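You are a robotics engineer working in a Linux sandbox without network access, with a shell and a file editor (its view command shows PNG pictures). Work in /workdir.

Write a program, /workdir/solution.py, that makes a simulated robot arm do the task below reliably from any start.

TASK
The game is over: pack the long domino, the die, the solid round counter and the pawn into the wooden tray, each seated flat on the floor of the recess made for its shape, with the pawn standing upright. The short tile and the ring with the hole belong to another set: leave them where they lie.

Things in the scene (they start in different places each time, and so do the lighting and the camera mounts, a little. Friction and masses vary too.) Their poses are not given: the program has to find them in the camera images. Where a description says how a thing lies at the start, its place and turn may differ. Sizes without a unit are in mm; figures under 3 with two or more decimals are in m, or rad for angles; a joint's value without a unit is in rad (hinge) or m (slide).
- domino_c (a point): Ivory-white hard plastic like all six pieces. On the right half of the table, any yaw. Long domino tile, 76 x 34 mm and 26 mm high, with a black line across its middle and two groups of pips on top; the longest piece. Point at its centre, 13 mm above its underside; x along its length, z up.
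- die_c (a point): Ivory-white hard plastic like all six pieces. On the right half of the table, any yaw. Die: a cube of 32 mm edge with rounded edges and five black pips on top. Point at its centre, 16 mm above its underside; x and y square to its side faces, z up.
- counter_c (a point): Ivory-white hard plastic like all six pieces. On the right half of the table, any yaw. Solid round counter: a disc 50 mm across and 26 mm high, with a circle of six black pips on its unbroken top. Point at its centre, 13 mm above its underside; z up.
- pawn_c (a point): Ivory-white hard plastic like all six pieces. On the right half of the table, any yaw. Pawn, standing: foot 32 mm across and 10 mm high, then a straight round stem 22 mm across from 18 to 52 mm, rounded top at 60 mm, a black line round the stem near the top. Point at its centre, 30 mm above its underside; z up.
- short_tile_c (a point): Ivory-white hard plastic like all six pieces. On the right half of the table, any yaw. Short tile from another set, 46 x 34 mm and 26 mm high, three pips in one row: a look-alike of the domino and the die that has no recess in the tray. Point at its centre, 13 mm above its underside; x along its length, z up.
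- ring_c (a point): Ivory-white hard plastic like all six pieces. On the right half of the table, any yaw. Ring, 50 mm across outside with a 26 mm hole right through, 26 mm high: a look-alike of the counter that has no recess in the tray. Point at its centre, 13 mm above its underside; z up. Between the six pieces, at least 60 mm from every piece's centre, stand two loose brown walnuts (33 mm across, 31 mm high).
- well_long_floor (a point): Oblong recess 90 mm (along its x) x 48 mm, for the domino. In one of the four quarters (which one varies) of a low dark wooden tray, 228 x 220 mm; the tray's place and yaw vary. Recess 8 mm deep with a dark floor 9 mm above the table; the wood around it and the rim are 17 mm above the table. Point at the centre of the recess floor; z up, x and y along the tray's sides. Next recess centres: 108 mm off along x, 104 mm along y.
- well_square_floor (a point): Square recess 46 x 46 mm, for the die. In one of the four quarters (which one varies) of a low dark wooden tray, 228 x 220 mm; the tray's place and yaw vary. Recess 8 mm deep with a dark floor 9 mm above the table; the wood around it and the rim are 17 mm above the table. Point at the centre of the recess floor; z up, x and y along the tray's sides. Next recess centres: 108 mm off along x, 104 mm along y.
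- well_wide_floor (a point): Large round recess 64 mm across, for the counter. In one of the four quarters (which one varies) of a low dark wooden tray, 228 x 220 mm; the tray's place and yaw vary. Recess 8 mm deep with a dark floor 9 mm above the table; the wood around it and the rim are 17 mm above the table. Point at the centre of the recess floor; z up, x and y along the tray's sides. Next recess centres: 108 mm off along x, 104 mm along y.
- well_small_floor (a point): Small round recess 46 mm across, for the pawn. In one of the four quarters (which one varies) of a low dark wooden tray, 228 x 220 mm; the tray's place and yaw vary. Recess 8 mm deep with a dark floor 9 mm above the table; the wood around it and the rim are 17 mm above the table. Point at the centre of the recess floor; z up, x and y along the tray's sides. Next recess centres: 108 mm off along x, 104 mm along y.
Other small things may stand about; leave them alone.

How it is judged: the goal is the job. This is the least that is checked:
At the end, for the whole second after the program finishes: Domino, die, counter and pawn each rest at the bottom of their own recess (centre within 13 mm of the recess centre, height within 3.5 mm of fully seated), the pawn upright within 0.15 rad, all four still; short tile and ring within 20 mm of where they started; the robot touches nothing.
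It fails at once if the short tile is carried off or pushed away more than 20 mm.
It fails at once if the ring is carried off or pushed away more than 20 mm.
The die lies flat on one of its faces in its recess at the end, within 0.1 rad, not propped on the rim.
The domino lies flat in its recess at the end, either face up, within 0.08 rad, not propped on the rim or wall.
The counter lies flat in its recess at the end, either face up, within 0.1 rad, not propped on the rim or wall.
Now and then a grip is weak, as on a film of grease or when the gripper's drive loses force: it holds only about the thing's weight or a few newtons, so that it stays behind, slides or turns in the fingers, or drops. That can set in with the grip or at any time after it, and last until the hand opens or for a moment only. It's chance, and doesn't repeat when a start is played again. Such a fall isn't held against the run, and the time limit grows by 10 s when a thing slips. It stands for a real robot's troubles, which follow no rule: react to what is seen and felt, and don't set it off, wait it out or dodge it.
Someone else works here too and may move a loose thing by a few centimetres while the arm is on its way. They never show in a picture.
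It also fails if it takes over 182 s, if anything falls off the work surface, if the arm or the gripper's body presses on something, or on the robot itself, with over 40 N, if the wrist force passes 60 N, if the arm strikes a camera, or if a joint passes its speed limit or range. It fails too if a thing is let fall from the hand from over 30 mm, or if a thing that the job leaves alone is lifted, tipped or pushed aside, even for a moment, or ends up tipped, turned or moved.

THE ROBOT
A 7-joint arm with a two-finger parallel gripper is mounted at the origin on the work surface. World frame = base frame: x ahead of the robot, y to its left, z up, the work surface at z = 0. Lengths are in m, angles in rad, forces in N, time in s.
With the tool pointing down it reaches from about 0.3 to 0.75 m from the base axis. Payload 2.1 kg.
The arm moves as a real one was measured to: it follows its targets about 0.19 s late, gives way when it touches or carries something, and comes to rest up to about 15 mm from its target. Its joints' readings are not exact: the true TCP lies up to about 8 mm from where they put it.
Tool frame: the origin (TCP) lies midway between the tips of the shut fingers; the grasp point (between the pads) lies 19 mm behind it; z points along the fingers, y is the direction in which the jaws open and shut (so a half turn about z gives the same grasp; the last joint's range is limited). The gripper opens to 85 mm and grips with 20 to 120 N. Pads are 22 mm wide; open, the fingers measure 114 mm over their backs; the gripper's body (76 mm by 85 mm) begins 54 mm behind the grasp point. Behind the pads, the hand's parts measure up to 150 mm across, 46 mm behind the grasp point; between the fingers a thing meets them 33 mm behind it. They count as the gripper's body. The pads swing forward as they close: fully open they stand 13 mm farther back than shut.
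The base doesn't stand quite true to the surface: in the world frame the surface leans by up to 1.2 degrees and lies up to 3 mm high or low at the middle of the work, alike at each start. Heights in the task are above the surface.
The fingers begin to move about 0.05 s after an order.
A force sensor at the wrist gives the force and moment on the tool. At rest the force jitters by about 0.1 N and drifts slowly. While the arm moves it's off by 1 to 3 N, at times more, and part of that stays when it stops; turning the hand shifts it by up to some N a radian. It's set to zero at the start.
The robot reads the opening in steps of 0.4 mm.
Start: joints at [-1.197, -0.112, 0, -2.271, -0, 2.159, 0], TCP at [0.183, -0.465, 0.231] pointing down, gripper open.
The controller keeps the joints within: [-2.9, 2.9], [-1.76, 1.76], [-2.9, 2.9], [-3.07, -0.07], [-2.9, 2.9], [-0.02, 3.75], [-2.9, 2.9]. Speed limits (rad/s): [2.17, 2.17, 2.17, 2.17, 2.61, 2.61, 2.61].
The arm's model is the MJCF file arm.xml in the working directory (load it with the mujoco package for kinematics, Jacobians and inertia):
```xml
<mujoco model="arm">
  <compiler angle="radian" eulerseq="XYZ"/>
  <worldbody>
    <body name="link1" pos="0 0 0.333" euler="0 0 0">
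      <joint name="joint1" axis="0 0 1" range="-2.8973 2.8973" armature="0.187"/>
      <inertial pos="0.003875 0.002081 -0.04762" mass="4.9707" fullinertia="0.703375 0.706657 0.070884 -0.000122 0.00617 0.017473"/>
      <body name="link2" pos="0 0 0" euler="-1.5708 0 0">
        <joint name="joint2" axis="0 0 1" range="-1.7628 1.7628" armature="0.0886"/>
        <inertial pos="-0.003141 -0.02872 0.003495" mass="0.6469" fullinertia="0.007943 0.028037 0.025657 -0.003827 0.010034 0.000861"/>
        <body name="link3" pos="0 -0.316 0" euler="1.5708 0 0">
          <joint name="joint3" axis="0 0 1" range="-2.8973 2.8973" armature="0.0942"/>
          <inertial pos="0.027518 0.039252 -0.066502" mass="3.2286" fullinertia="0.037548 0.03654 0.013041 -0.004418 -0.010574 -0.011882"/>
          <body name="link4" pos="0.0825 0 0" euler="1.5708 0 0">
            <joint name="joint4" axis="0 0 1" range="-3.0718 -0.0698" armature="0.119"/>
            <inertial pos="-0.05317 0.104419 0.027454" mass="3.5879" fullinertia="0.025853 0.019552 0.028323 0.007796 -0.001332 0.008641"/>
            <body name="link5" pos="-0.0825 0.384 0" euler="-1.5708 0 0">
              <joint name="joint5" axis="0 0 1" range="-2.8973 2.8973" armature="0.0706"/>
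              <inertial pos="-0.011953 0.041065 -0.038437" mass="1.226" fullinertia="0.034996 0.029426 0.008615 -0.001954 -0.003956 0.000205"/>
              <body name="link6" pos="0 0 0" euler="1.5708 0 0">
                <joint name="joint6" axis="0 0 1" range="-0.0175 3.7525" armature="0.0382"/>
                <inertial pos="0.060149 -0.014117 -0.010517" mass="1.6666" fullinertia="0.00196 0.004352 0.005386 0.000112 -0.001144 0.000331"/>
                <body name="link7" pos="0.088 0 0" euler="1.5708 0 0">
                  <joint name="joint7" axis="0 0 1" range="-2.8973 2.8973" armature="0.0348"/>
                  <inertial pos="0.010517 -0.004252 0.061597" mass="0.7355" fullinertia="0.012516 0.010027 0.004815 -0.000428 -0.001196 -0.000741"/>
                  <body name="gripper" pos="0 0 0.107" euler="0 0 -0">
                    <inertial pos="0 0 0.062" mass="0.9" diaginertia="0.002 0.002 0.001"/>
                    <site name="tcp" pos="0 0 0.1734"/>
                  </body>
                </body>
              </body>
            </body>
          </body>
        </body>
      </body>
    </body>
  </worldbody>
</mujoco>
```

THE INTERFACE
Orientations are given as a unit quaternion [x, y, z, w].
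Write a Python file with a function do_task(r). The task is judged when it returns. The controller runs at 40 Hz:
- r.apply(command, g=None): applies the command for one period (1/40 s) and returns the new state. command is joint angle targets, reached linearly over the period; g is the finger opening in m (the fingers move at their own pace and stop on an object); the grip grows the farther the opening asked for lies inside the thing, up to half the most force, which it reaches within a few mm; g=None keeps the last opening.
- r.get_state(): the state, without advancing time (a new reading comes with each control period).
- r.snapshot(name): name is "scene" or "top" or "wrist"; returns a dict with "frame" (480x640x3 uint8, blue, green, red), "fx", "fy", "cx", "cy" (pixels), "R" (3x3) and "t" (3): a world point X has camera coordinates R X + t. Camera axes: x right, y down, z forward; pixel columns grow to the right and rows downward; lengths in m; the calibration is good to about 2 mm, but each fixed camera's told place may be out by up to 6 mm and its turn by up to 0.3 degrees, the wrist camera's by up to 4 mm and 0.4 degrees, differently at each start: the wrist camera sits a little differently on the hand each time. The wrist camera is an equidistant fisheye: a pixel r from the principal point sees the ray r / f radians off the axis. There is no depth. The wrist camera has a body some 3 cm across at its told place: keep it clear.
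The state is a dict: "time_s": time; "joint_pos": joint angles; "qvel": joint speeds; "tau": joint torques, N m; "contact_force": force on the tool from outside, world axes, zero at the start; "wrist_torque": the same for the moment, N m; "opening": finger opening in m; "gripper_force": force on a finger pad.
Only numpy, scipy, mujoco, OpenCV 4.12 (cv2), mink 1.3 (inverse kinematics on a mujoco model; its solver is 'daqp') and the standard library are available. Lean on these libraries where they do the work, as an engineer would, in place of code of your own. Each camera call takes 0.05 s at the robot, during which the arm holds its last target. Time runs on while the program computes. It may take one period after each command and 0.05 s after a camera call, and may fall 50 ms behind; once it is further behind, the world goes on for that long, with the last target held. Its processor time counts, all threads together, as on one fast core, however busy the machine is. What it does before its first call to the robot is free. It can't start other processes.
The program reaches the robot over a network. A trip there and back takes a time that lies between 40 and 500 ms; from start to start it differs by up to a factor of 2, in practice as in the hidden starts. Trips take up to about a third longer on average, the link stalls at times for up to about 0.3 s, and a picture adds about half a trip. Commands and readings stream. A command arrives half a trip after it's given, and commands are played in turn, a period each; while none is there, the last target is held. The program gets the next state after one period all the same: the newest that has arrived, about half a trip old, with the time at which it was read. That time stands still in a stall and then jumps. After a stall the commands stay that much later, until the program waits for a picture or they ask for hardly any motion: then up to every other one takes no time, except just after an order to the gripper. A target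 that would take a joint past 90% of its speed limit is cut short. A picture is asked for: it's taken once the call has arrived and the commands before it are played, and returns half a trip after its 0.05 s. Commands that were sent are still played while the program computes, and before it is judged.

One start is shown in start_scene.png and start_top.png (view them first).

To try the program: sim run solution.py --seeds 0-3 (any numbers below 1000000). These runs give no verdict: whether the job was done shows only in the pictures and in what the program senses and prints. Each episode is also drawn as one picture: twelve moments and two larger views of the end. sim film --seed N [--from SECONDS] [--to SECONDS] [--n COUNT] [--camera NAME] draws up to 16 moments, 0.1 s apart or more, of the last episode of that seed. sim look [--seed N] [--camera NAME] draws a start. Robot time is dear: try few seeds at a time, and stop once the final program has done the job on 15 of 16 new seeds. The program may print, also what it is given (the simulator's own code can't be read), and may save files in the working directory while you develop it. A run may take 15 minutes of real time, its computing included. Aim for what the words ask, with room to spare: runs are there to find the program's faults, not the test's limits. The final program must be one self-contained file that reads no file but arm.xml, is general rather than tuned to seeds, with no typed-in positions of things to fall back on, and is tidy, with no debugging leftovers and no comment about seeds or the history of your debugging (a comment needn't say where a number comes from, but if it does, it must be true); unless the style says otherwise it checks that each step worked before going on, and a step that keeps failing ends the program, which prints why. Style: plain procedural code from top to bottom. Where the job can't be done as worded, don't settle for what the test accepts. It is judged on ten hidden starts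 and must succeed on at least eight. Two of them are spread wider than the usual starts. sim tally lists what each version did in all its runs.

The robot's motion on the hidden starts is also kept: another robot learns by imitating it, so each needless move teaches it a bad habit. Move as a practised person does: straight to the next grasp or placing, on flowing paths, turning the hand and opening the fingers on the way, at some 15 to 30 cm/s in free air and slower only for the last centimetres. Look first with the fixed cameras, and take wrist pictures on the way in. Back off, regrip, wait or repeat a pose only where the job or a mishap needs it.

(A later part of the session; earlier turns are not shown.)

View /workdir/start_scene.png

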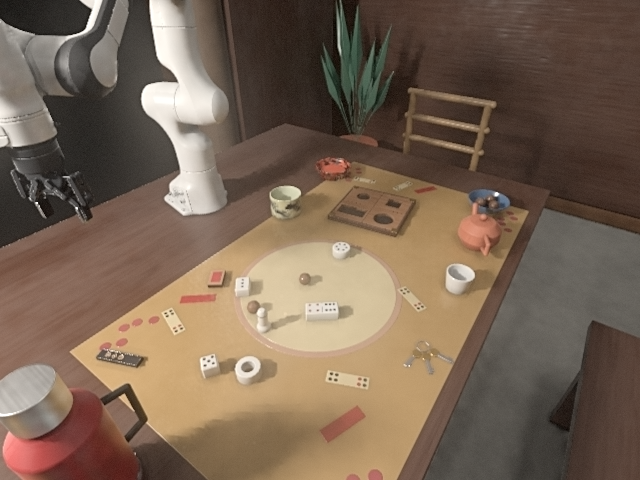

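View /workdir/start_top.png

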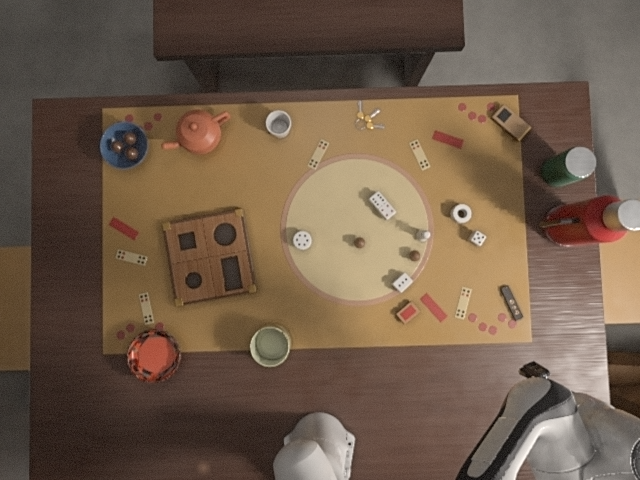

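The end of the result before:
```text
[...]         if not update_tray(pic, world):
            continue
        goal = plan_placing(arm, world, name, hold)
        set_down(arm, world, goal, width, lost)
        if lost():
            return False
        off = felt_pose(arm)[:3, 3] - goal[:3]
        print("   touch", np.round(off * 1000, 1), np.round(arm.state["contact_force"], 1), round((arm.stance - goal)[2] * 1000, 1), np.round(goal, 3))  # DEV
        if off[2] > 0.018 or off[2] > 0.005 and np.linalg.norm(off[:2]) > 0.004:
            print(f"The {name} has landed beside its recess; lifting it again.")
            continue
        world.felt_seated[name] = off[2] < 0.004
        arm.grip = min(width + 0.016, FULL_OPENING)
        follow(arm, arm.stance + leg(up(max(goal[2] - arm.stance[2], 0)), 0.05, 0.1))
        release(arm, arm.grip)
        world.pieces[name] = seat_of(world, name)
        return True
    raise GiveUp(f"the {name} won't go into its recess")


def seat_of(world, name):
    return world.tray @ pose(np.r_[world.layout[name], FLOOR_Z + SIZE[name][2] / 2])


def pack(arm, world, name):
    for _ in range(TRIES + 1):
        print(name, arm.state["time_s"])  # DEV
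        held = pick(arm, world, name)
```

```bash
cd /workdir && sed -n '995,1050p' solution.py; ls pics | tail -30; ls -t data | head
```

```bash
cd /workdir && cat dev/show.py; python dev/show.py data/run_4477.pkl; sim tally | tail -30
```

```text


def pack(arm, world, name):
    for _ in range(TRIES + 1):
        print(name, arm.state["time_s"])  # DEV
        held = pick(arm, world, name)
        if held is None:
            print(f"The grasp of the {name} failed; looking again.")
        elif place(arm, world, name, *held):
            return
        else:
            print(f"The {name} has slipped out of the fingers; fetching it.")
            T = world.pieces[name]
            world.pieces[name] = resting_poses(name, T[:2, 3], world.tray)[0] @ pose([0, 0, 0], turn_about("z", yaw_of(T)))
    raise GiveUp(f"the {name} can't be picked up and carried")


def inspect_tray(arm, world):
    """Withdraw to where the whole tray shows. Returns the pieces that don't sit in their recesses."""
    yaw = arm.stance[3]
    travel(arm, np.r_[world.tray[:2, 3] + 0.025 * np.array([np.cos(yaw), np.sin(yaw)]), SEARCH_HEIGHT, yaw, 0])
    pic = wrist_picture(arm)
    if not update_tray(pic, world):
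        raise GiveUp("the tray can't be seen for the last check")
    astray = []
    for name in WELL:
        seat = seat_of(world, name)
        T = locate(pic, world, name, seat, [seat[:2, 3]])
        limit = 0.008 if world.felt_seated[name] else 0.0045
        if T is None or not is_upright(name, T) or np.abs((np.linalg.inv(seat) @ T)[:2, 3]).max() > limit:
            print(f"The {name} doesn't sit in its recess.")
            world.pieces[name] = seat if T is None else T
            astray.append(name)
    return astray


def do_task(r):
    try:
        arm = start_arm(r)
        world = survey(r)
        todo = list(WELL)
        for _ in range(TRIES):
            while todo:
                # The pawn goes first, as it is tall enough to be in the hand's way; then the nearest piece.
                name = min(todo, key=lambda n: (n != "pawn", np.linalg.norm(world.pieces[n][:2, 3] - arm.stance[:2])))
                pack(arm, world, name)
                todo.remove(name)
            todo = inspect_tray(arm, world)
            if not todo:
                print("All four pieces sit in their recesses.")
                return
        raise GiveUp(f"still not seated: {', '.join(todo)}")
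    except GiveUp as reason:
        print(f"Stopped: {reason}.")
film_22_5.png
film_22_6.png
film_22_7.png
film_25_10.png
film_25_8.png
film_25_9.png
film_31_11.png
film_31_12.png
film_31_13.png
film_31_14.png
film_31_15.png
film_31_16.png
film_37_17.png
film_37_18.png
film_37_19.png
film_37_20.png
film_37_21.png
film_37_22.png
film_41_23.png
film_41_24.png
film_41_25.png
film_41_26.png
look_1.png
look_2.png
look_3.png
look_4.png
part_0_15.png
part_1_19.png
tops0.png
tops1.png
run_4479.pkl
run_4484.pkl
run_4477.pkl
run_4487.pkl
run_32160.pkl
run_31883.pkl
run_29780.pkl
run_29785.pkl
run_29782.pkl
run_29790.pkl
```

```text
import pickle,sys,cv2,numpy as np
sys.path.insert(0,'dev')
from plot import plot
from explore import fk
log,pics=pickle.load(open(sys.argv[1],'rb'))
W=[p[2]['frame'] for p in pics[3:]]
W+= [W[0]*0]*(-len(W)%3)
cv2.imwrite('pics/a.png',np.vstack([np.hstack(W[i:i+3]) for i in range(0,len(W),3)]))
S=np.array([l[1] for l in log]);p=np.array([fk(l[2]['joint_pos']) for l in log]);F=np.array([l[2]['contact_force'] for l in log])
t=np.array([l[2]['time_s'] for l in log]);v=np.linalg.norm(np.diff(p,axis=0),axis=1)/np.maximum(np.diff(t),.01)
plot([('xy',np.c_[S[:,:2],p[:,:2]]),('z',np.c_[S[:,2],p[:,2]]),('yaw',S[:,3:]),('speed',v),('F',F),('open',[[l[2]['opening'],l[3]] for l in log]),('gf',[l[2]['gripper_force'] for l in log])],'pics/b.png')
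version 1, dev/cap.py: 12 runs, on seeds 0-11; peak wrist force 0 N, highest fall 0 mm, largest shift of a thing to be left alone 0 mm
version 2, dev/explore.py: 2 runs, on seeds 0-1; peak wrist force 14 N, highest fall 0 mm, largest shift of a thing to be left alone 0 mm
version 3, dev/rec.py: 2 runs, on seeds 0-1; peak wrist force 8 N, highest fall 0 mm, largest shift of a thing to be left alone 0 mm
version 4, dev/rec.py: 6 runs, on seeds 2-7; peak wrist force 16 N, highest fall 0 mm, largest shift of a thing to be left alone 0 mm
version 5, dev/rec.py: 3 runs, on seeds 8-10; peak wrist force 11 N, highest fall 72 mm, largest shift of a thing to be left alone 108 mm
version 6, dev/rec.py: 6 runs, on seeds 11-16; peak wrist force 16 N, highest fall 0 mm, largest shift of a thing to be left alone 0 mm
version 7, dev/rec.py: 6 runs, on seeds 17-22; peak wrist force 35 N, highest fall 1 mm, largest shift of a thing to be left alone 0 mm
version 8, dev/rec.py: 4 runs, on seeds 23-26; peak wrist force 29 N, highest fall 65 mm, largest shift of a thing to be left alone 16 mm
The program as it stands hasn't run.
```

View /workdir/pics/a.png

View /workdir/pics/film_41_23.png

```bash
cd /workdir && cat dev/hook_drop.txt; sim --help; sim tally --help; ls -t /tmp/bash_jobs.*/ | head -8
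```

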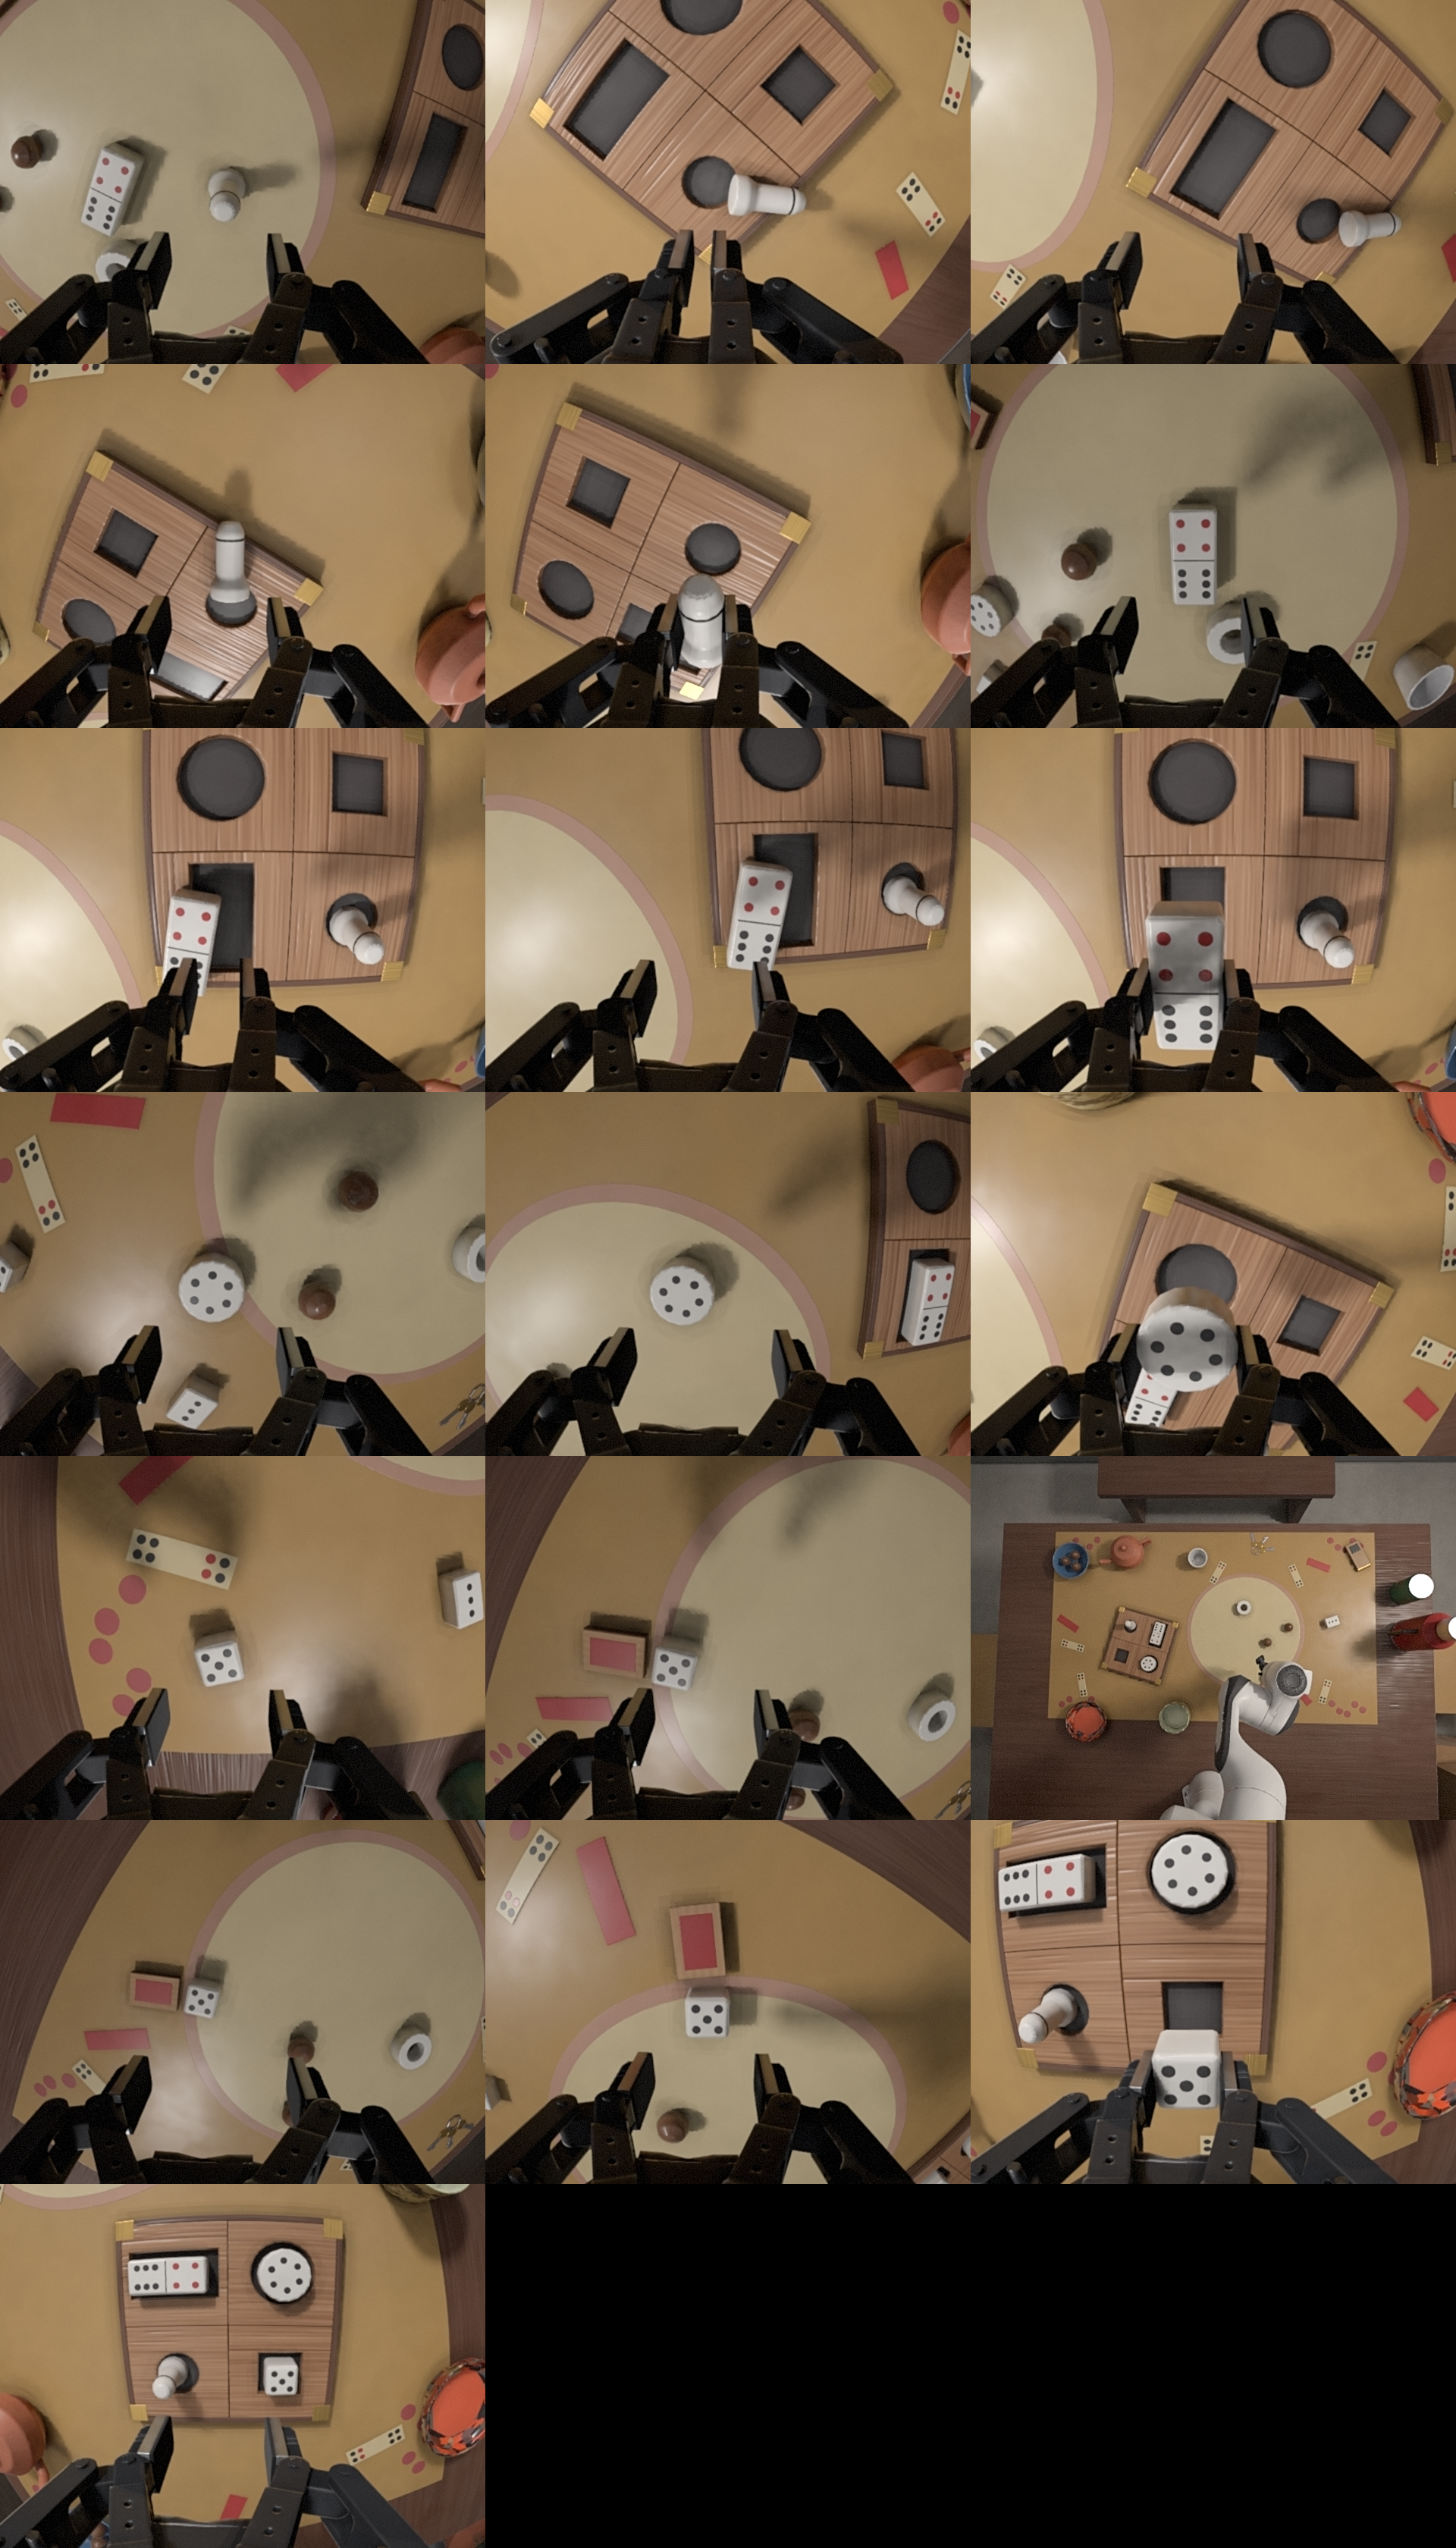

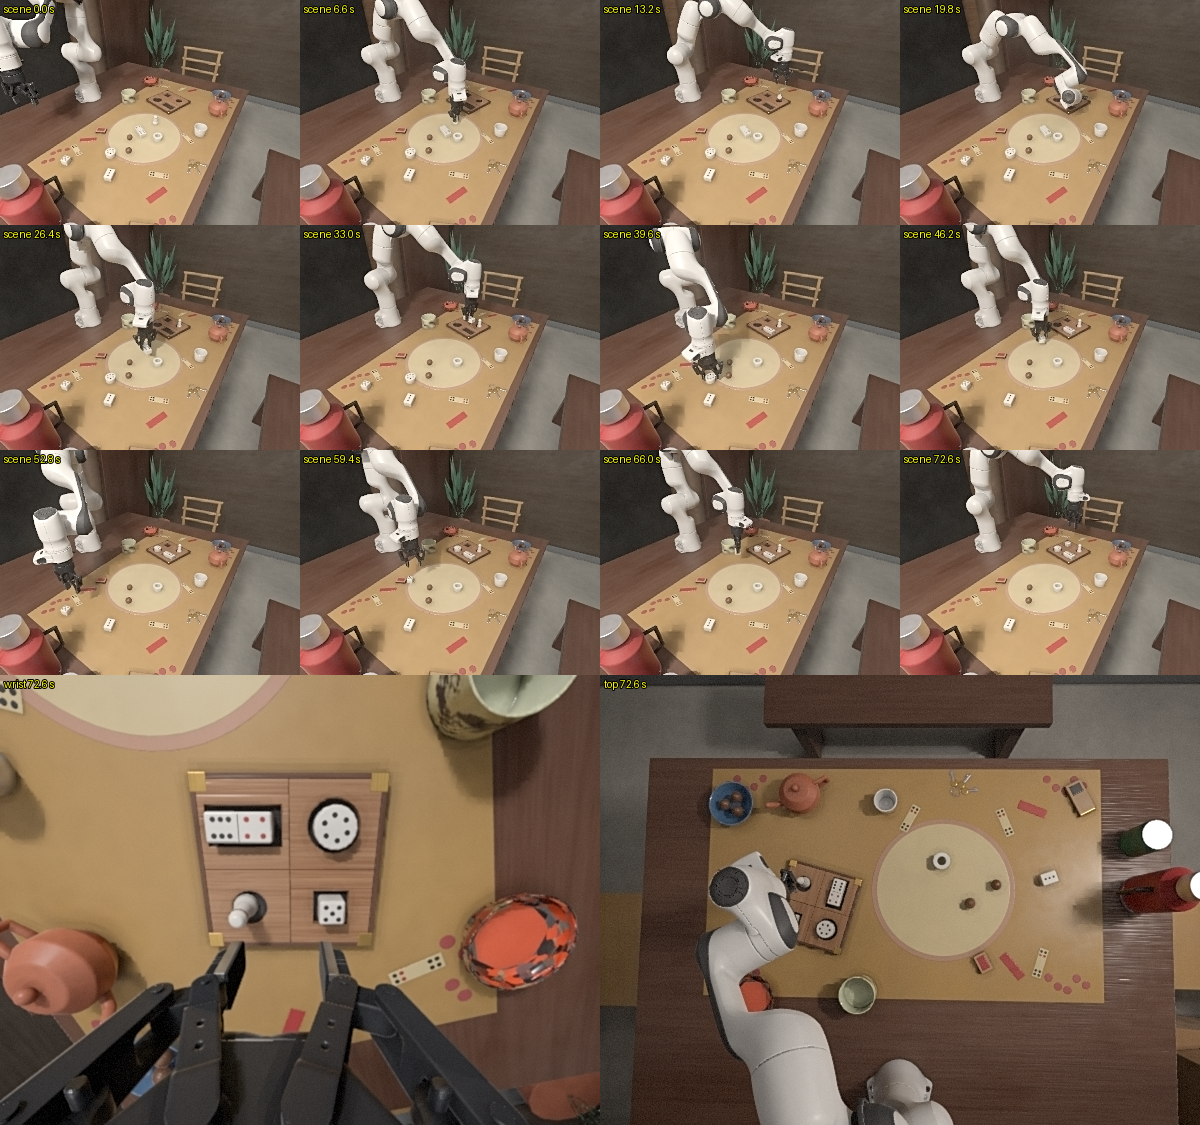

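```text
_apply=R.apply;drop={'n':0,'t':0,'was':False,'done':set()}
    def ap(s,q,g=None):
        a=box['arm'];held=a.state['gripper_force']>15
        key=round(a.state['opening']/.004) if held else None
        drop['t']=drop['t']+1 if held else 0
        cls='p' if held and a.state['opening']<.026 else 'c' if held and a.state['opening']>.04 else 'd' if held and a.state['opening']>.032 else 'e'
        if held and drop['t']==AT[cls] and cls in DROP and cls not in drop['done']: drop['done'].add(cls);drop['n']=5;print('HOOK drop',cls,a.stance)
        if drop['n']>0: drop['n']-=1;g=g+.018
        return _apply(s,q,g)
    R.apply=ap;DROP='pdce';rng=np.random.default_rng(os.getpid());AT={c:int(rng.integers(30,75)) for c in DROP}
usage: sim [-h] {run,look,film,tally} ...

positional arguments:
  {run,look,film,tally}

options:
  -h, --help            show this help message and exit
usage: sim tally [-h] [program]

positional arguments:
  program

options:
  -h, --help  show this help message and exit
b98a3670443c
```

```bash
cd /workdir && f=$(grep -l "HOOK drop" /tmp/bash_jobs.*/*/stdout /tmp/bash_jobs.*/*/*/stdout 2>/dev/null | xargs ls -t | sed -n 1,4p); echo $f; for x in $f; do grep -c "" $x; done; grep -h -i -E "seed|shift|alone|HOOK|room" $(echo $f | cut -d' ' -f2) | cut -c1-330 | head -80
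```

```text
pics data dev solution.py
0
0
0
1048
grep: pics: Is a directory
grep: data: Is a directory
grep: dev: Is a directory
grep: data: Is a directory
```

```bash
cd /workdir && ls /tmp/bash_jobs.*/ /tmp/*.txt /tmp/*.log data 2>/dev/null | head -80; sim tally dev/rec.py; python - <<'E'
import cv2,numpy as np
ims=[cv2.imread(f'pics/film_41_{s}.png') for s in (24,25,26)]
print([i.shape for i in ims])
E
```

```text
/tmp/bash_jobs.1000/:
724f256e236e

data:
cap00_1097.pkl
cap01_1102.pkl
cap02_1100.pkl
cap03_1096.pkl
cap04_1617.pkl
cap05_1620.pkl
cap06_1623.pkl
cap07_1626.pkl
cap08_2140.pkl
cap09_2137.pkl
cap10_2143.pkl
cap11_2146.pkl
ex_2731.pkl
ex_2732.pkl
look
run_11811.pkl
run_11812.pkl
run_11814.pkl
run_11815.pkl
run_13909.pkl
run_13945.pkl
run_18918.pkl
run_18919.pkl
run_18921.pkl
run_22538.pkl
run_22540.pkl
run_22542.pkl
run_22544.pkl
run_24711.pkl
run_24714.pkl
run_29780.pkl
run_29782.pkl
run_29785.pkl
run_29790.pkl
run_31883.pkl
run_32160.pkl
run_4477.pkl
run_4479.pkl
run_4484.pkl
run_4487.pkl
run_9663.pkl
run_9665.pkl
version 1, dev/cap.py: 12 runs, on seeds 0-11; peak wrist force 0 N, highest fall 0 mm, largest shift of a thing to be left alone 0 mm
version 2, dev/explore.py: 2 runs, on seeds 0-1; peak wrist force 14 N, highest fall 0 mm, largest shift of a thing to be left alone 0 mm
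version 3, dev/rec.py: 2 runs, on seeds 0-1; peak wrist force 8 N, highest fall 0 mm, largest shift of a thing to be left alone 0 mm
version 4, dev/rec.py: 6 runs, on seeds 2-7; peak wrist force 16 N, highest fall 0 mm, largest shift of a thing to be left alone 0 mm
version 5, dev/rec.py: 3 runs, on seeds 8-10; peak wrist force 11 N, highest fall 72 mm, largest shift of a thing to be left alone 108 mm
version 6, dev/rec.py: 6 runs, on seeds 11-16; peak wrist force 16 N, highest fall 0 mm, largest shift of a thing to be left alone 0 mm
version 7, dev/rec.py: 6 runs, on seeds 17-22; peak wrist force 35 N, highest fall 1 mm, largest shift of a thing to be left alone 0 mm
version 8, dev/rec.py as it stands: 4 runs, on seeds 23-26; peak wrist force 29 N, highest fall 65 mm, largest shift of a thing to be left alone 16 mm
[(1125, 1200, 3), (1125, 1200, 3), (1125, 1200, 3)]
```

```bash
cd /workdir && python - <<'E'
import cv2,numpy as np,pickle
tops={}
for p in (4477,4479,4484,4487):
    log,pics=pickle.load(open(f'data/run_{p}.pkl','rb'))
    tops[p]=pics[1][2]['frame']
rows=[]
for s in (23,24,25,26):
    end=cv2.resize(cv2.imread(f'pics/film_41_{s}.png')[675:,600:],(640,480))
    p=min(tops,key=lambda p:np.abs(tops[p].astype(int)-end).mean());print(s,p)
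    rows.append(np.hstack([tops[p][80:400],end[80:400],cv2.addWeighted(tops[p],.5,end,.5,0)[80:400]]))
cv2.imwrite('pics/a.png',np.vstack(rows))
E
```

View /workdir/pics/a.png

```text
23 4477
24 4479
25 4484
26 4487
```

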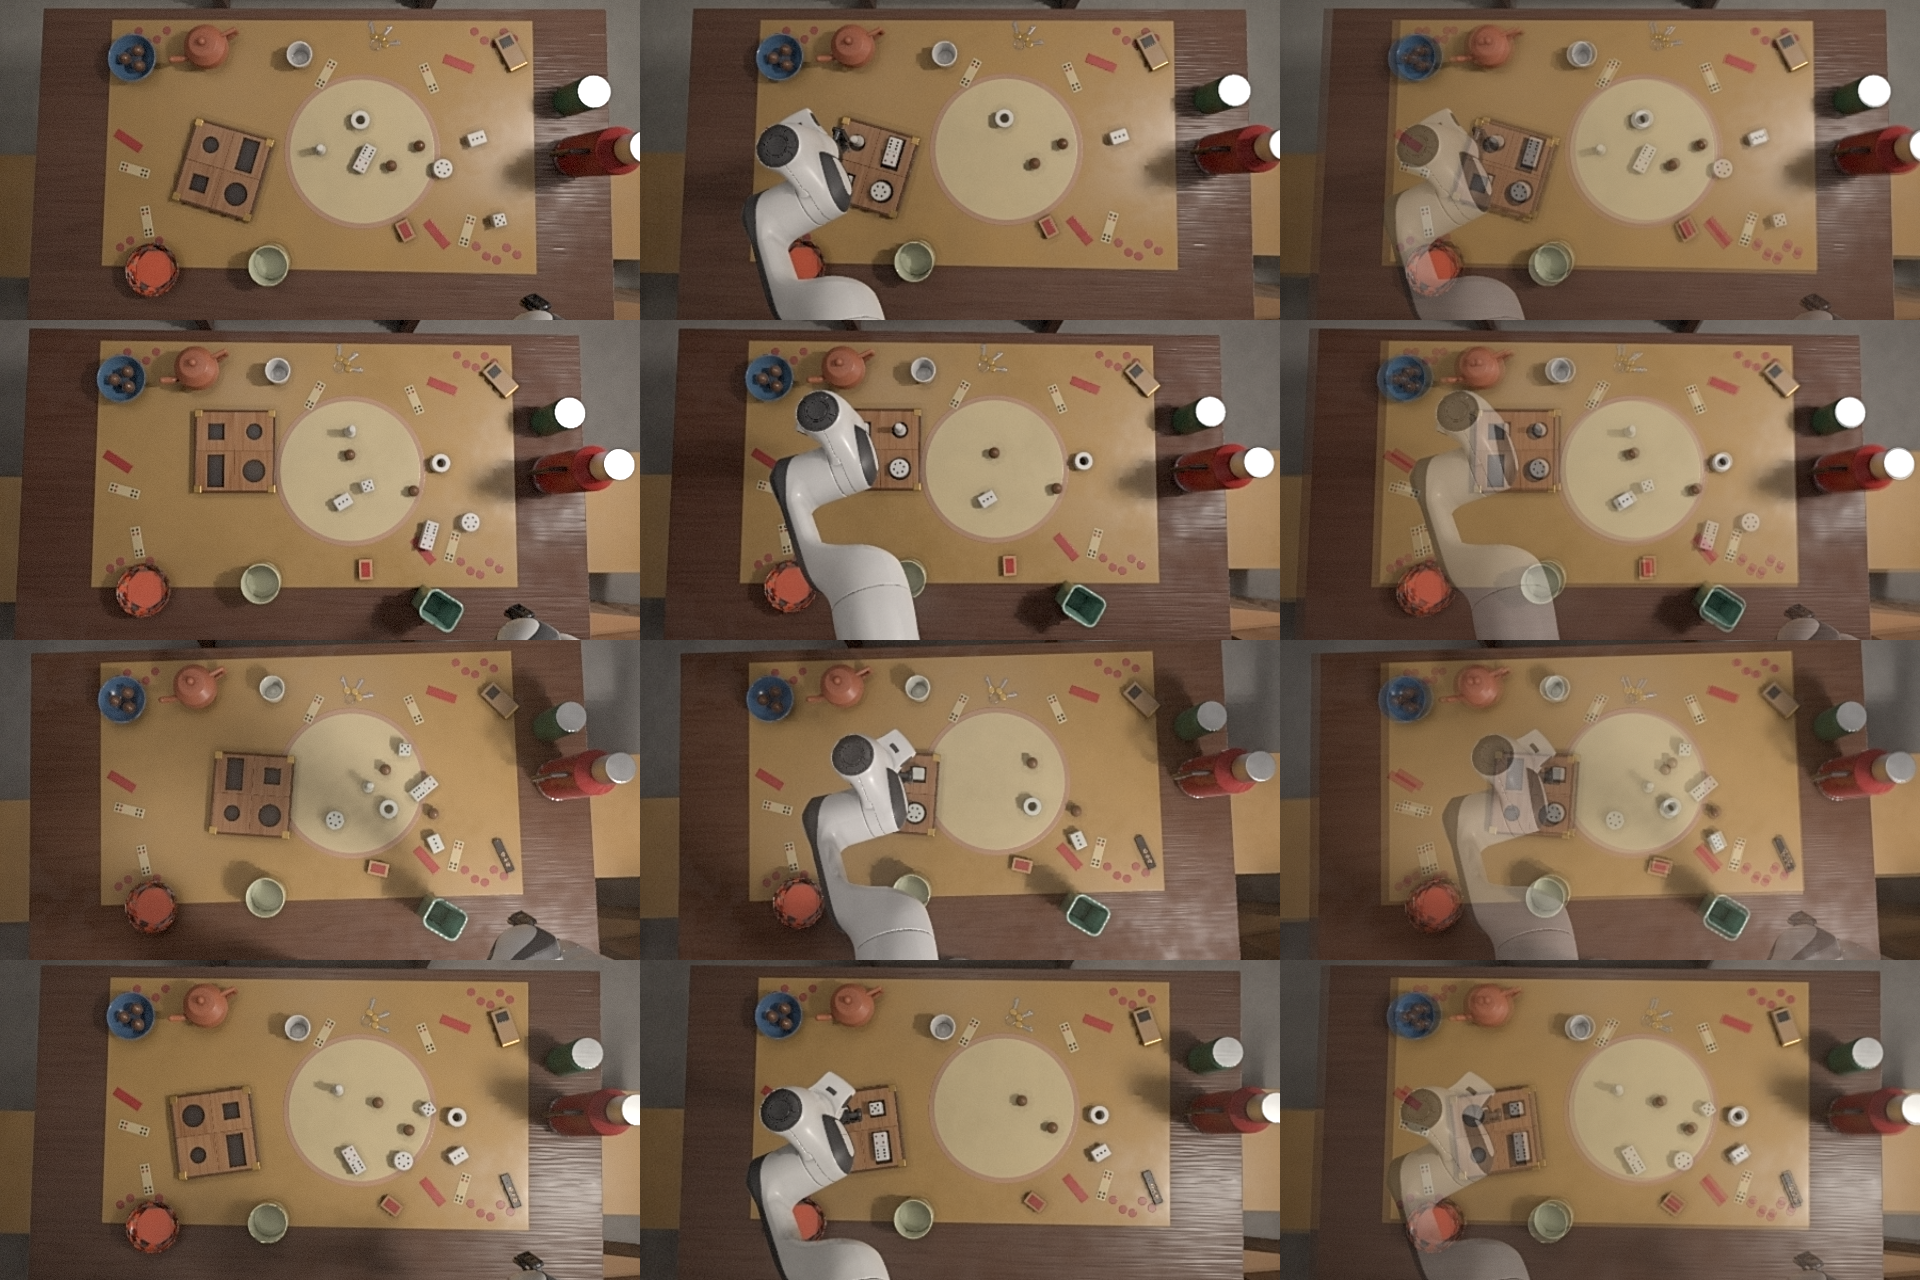

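```bash
cd /workdir && python dev/show.py data/run_4484.pkl; python - <<'E'
import pickle,numpy as np
log,pics=pickle.load(open('data/run_4484.pkl','rb'))
for i,p in enumerate(pics[3:]): print(i,p[0],p[1] if not hasattr(p[1],'keys') else '', log[min(p[0],len(log)-1)][2]['time_s'] if isinstance(p[0],int) else '')
E
```

View /workdir/pics/a.png

```text
0 wrist 84 
1 wrist 227 
2 wrist 256 
3 wrist 449 
4 wrist 675 
5 wrist 789 
6 wrist 853 
7 wrist 942 
8 wrist 1121 
9 wrist 1297 
10 wrist 1324 
11 wrist 1451 
12 wrist 1617 
13 wrist 1796 
14 wrist 1942 
15 wrist 2053 
16 wrist 2091 
17 wrist 2183 
18 wrist 2299
```

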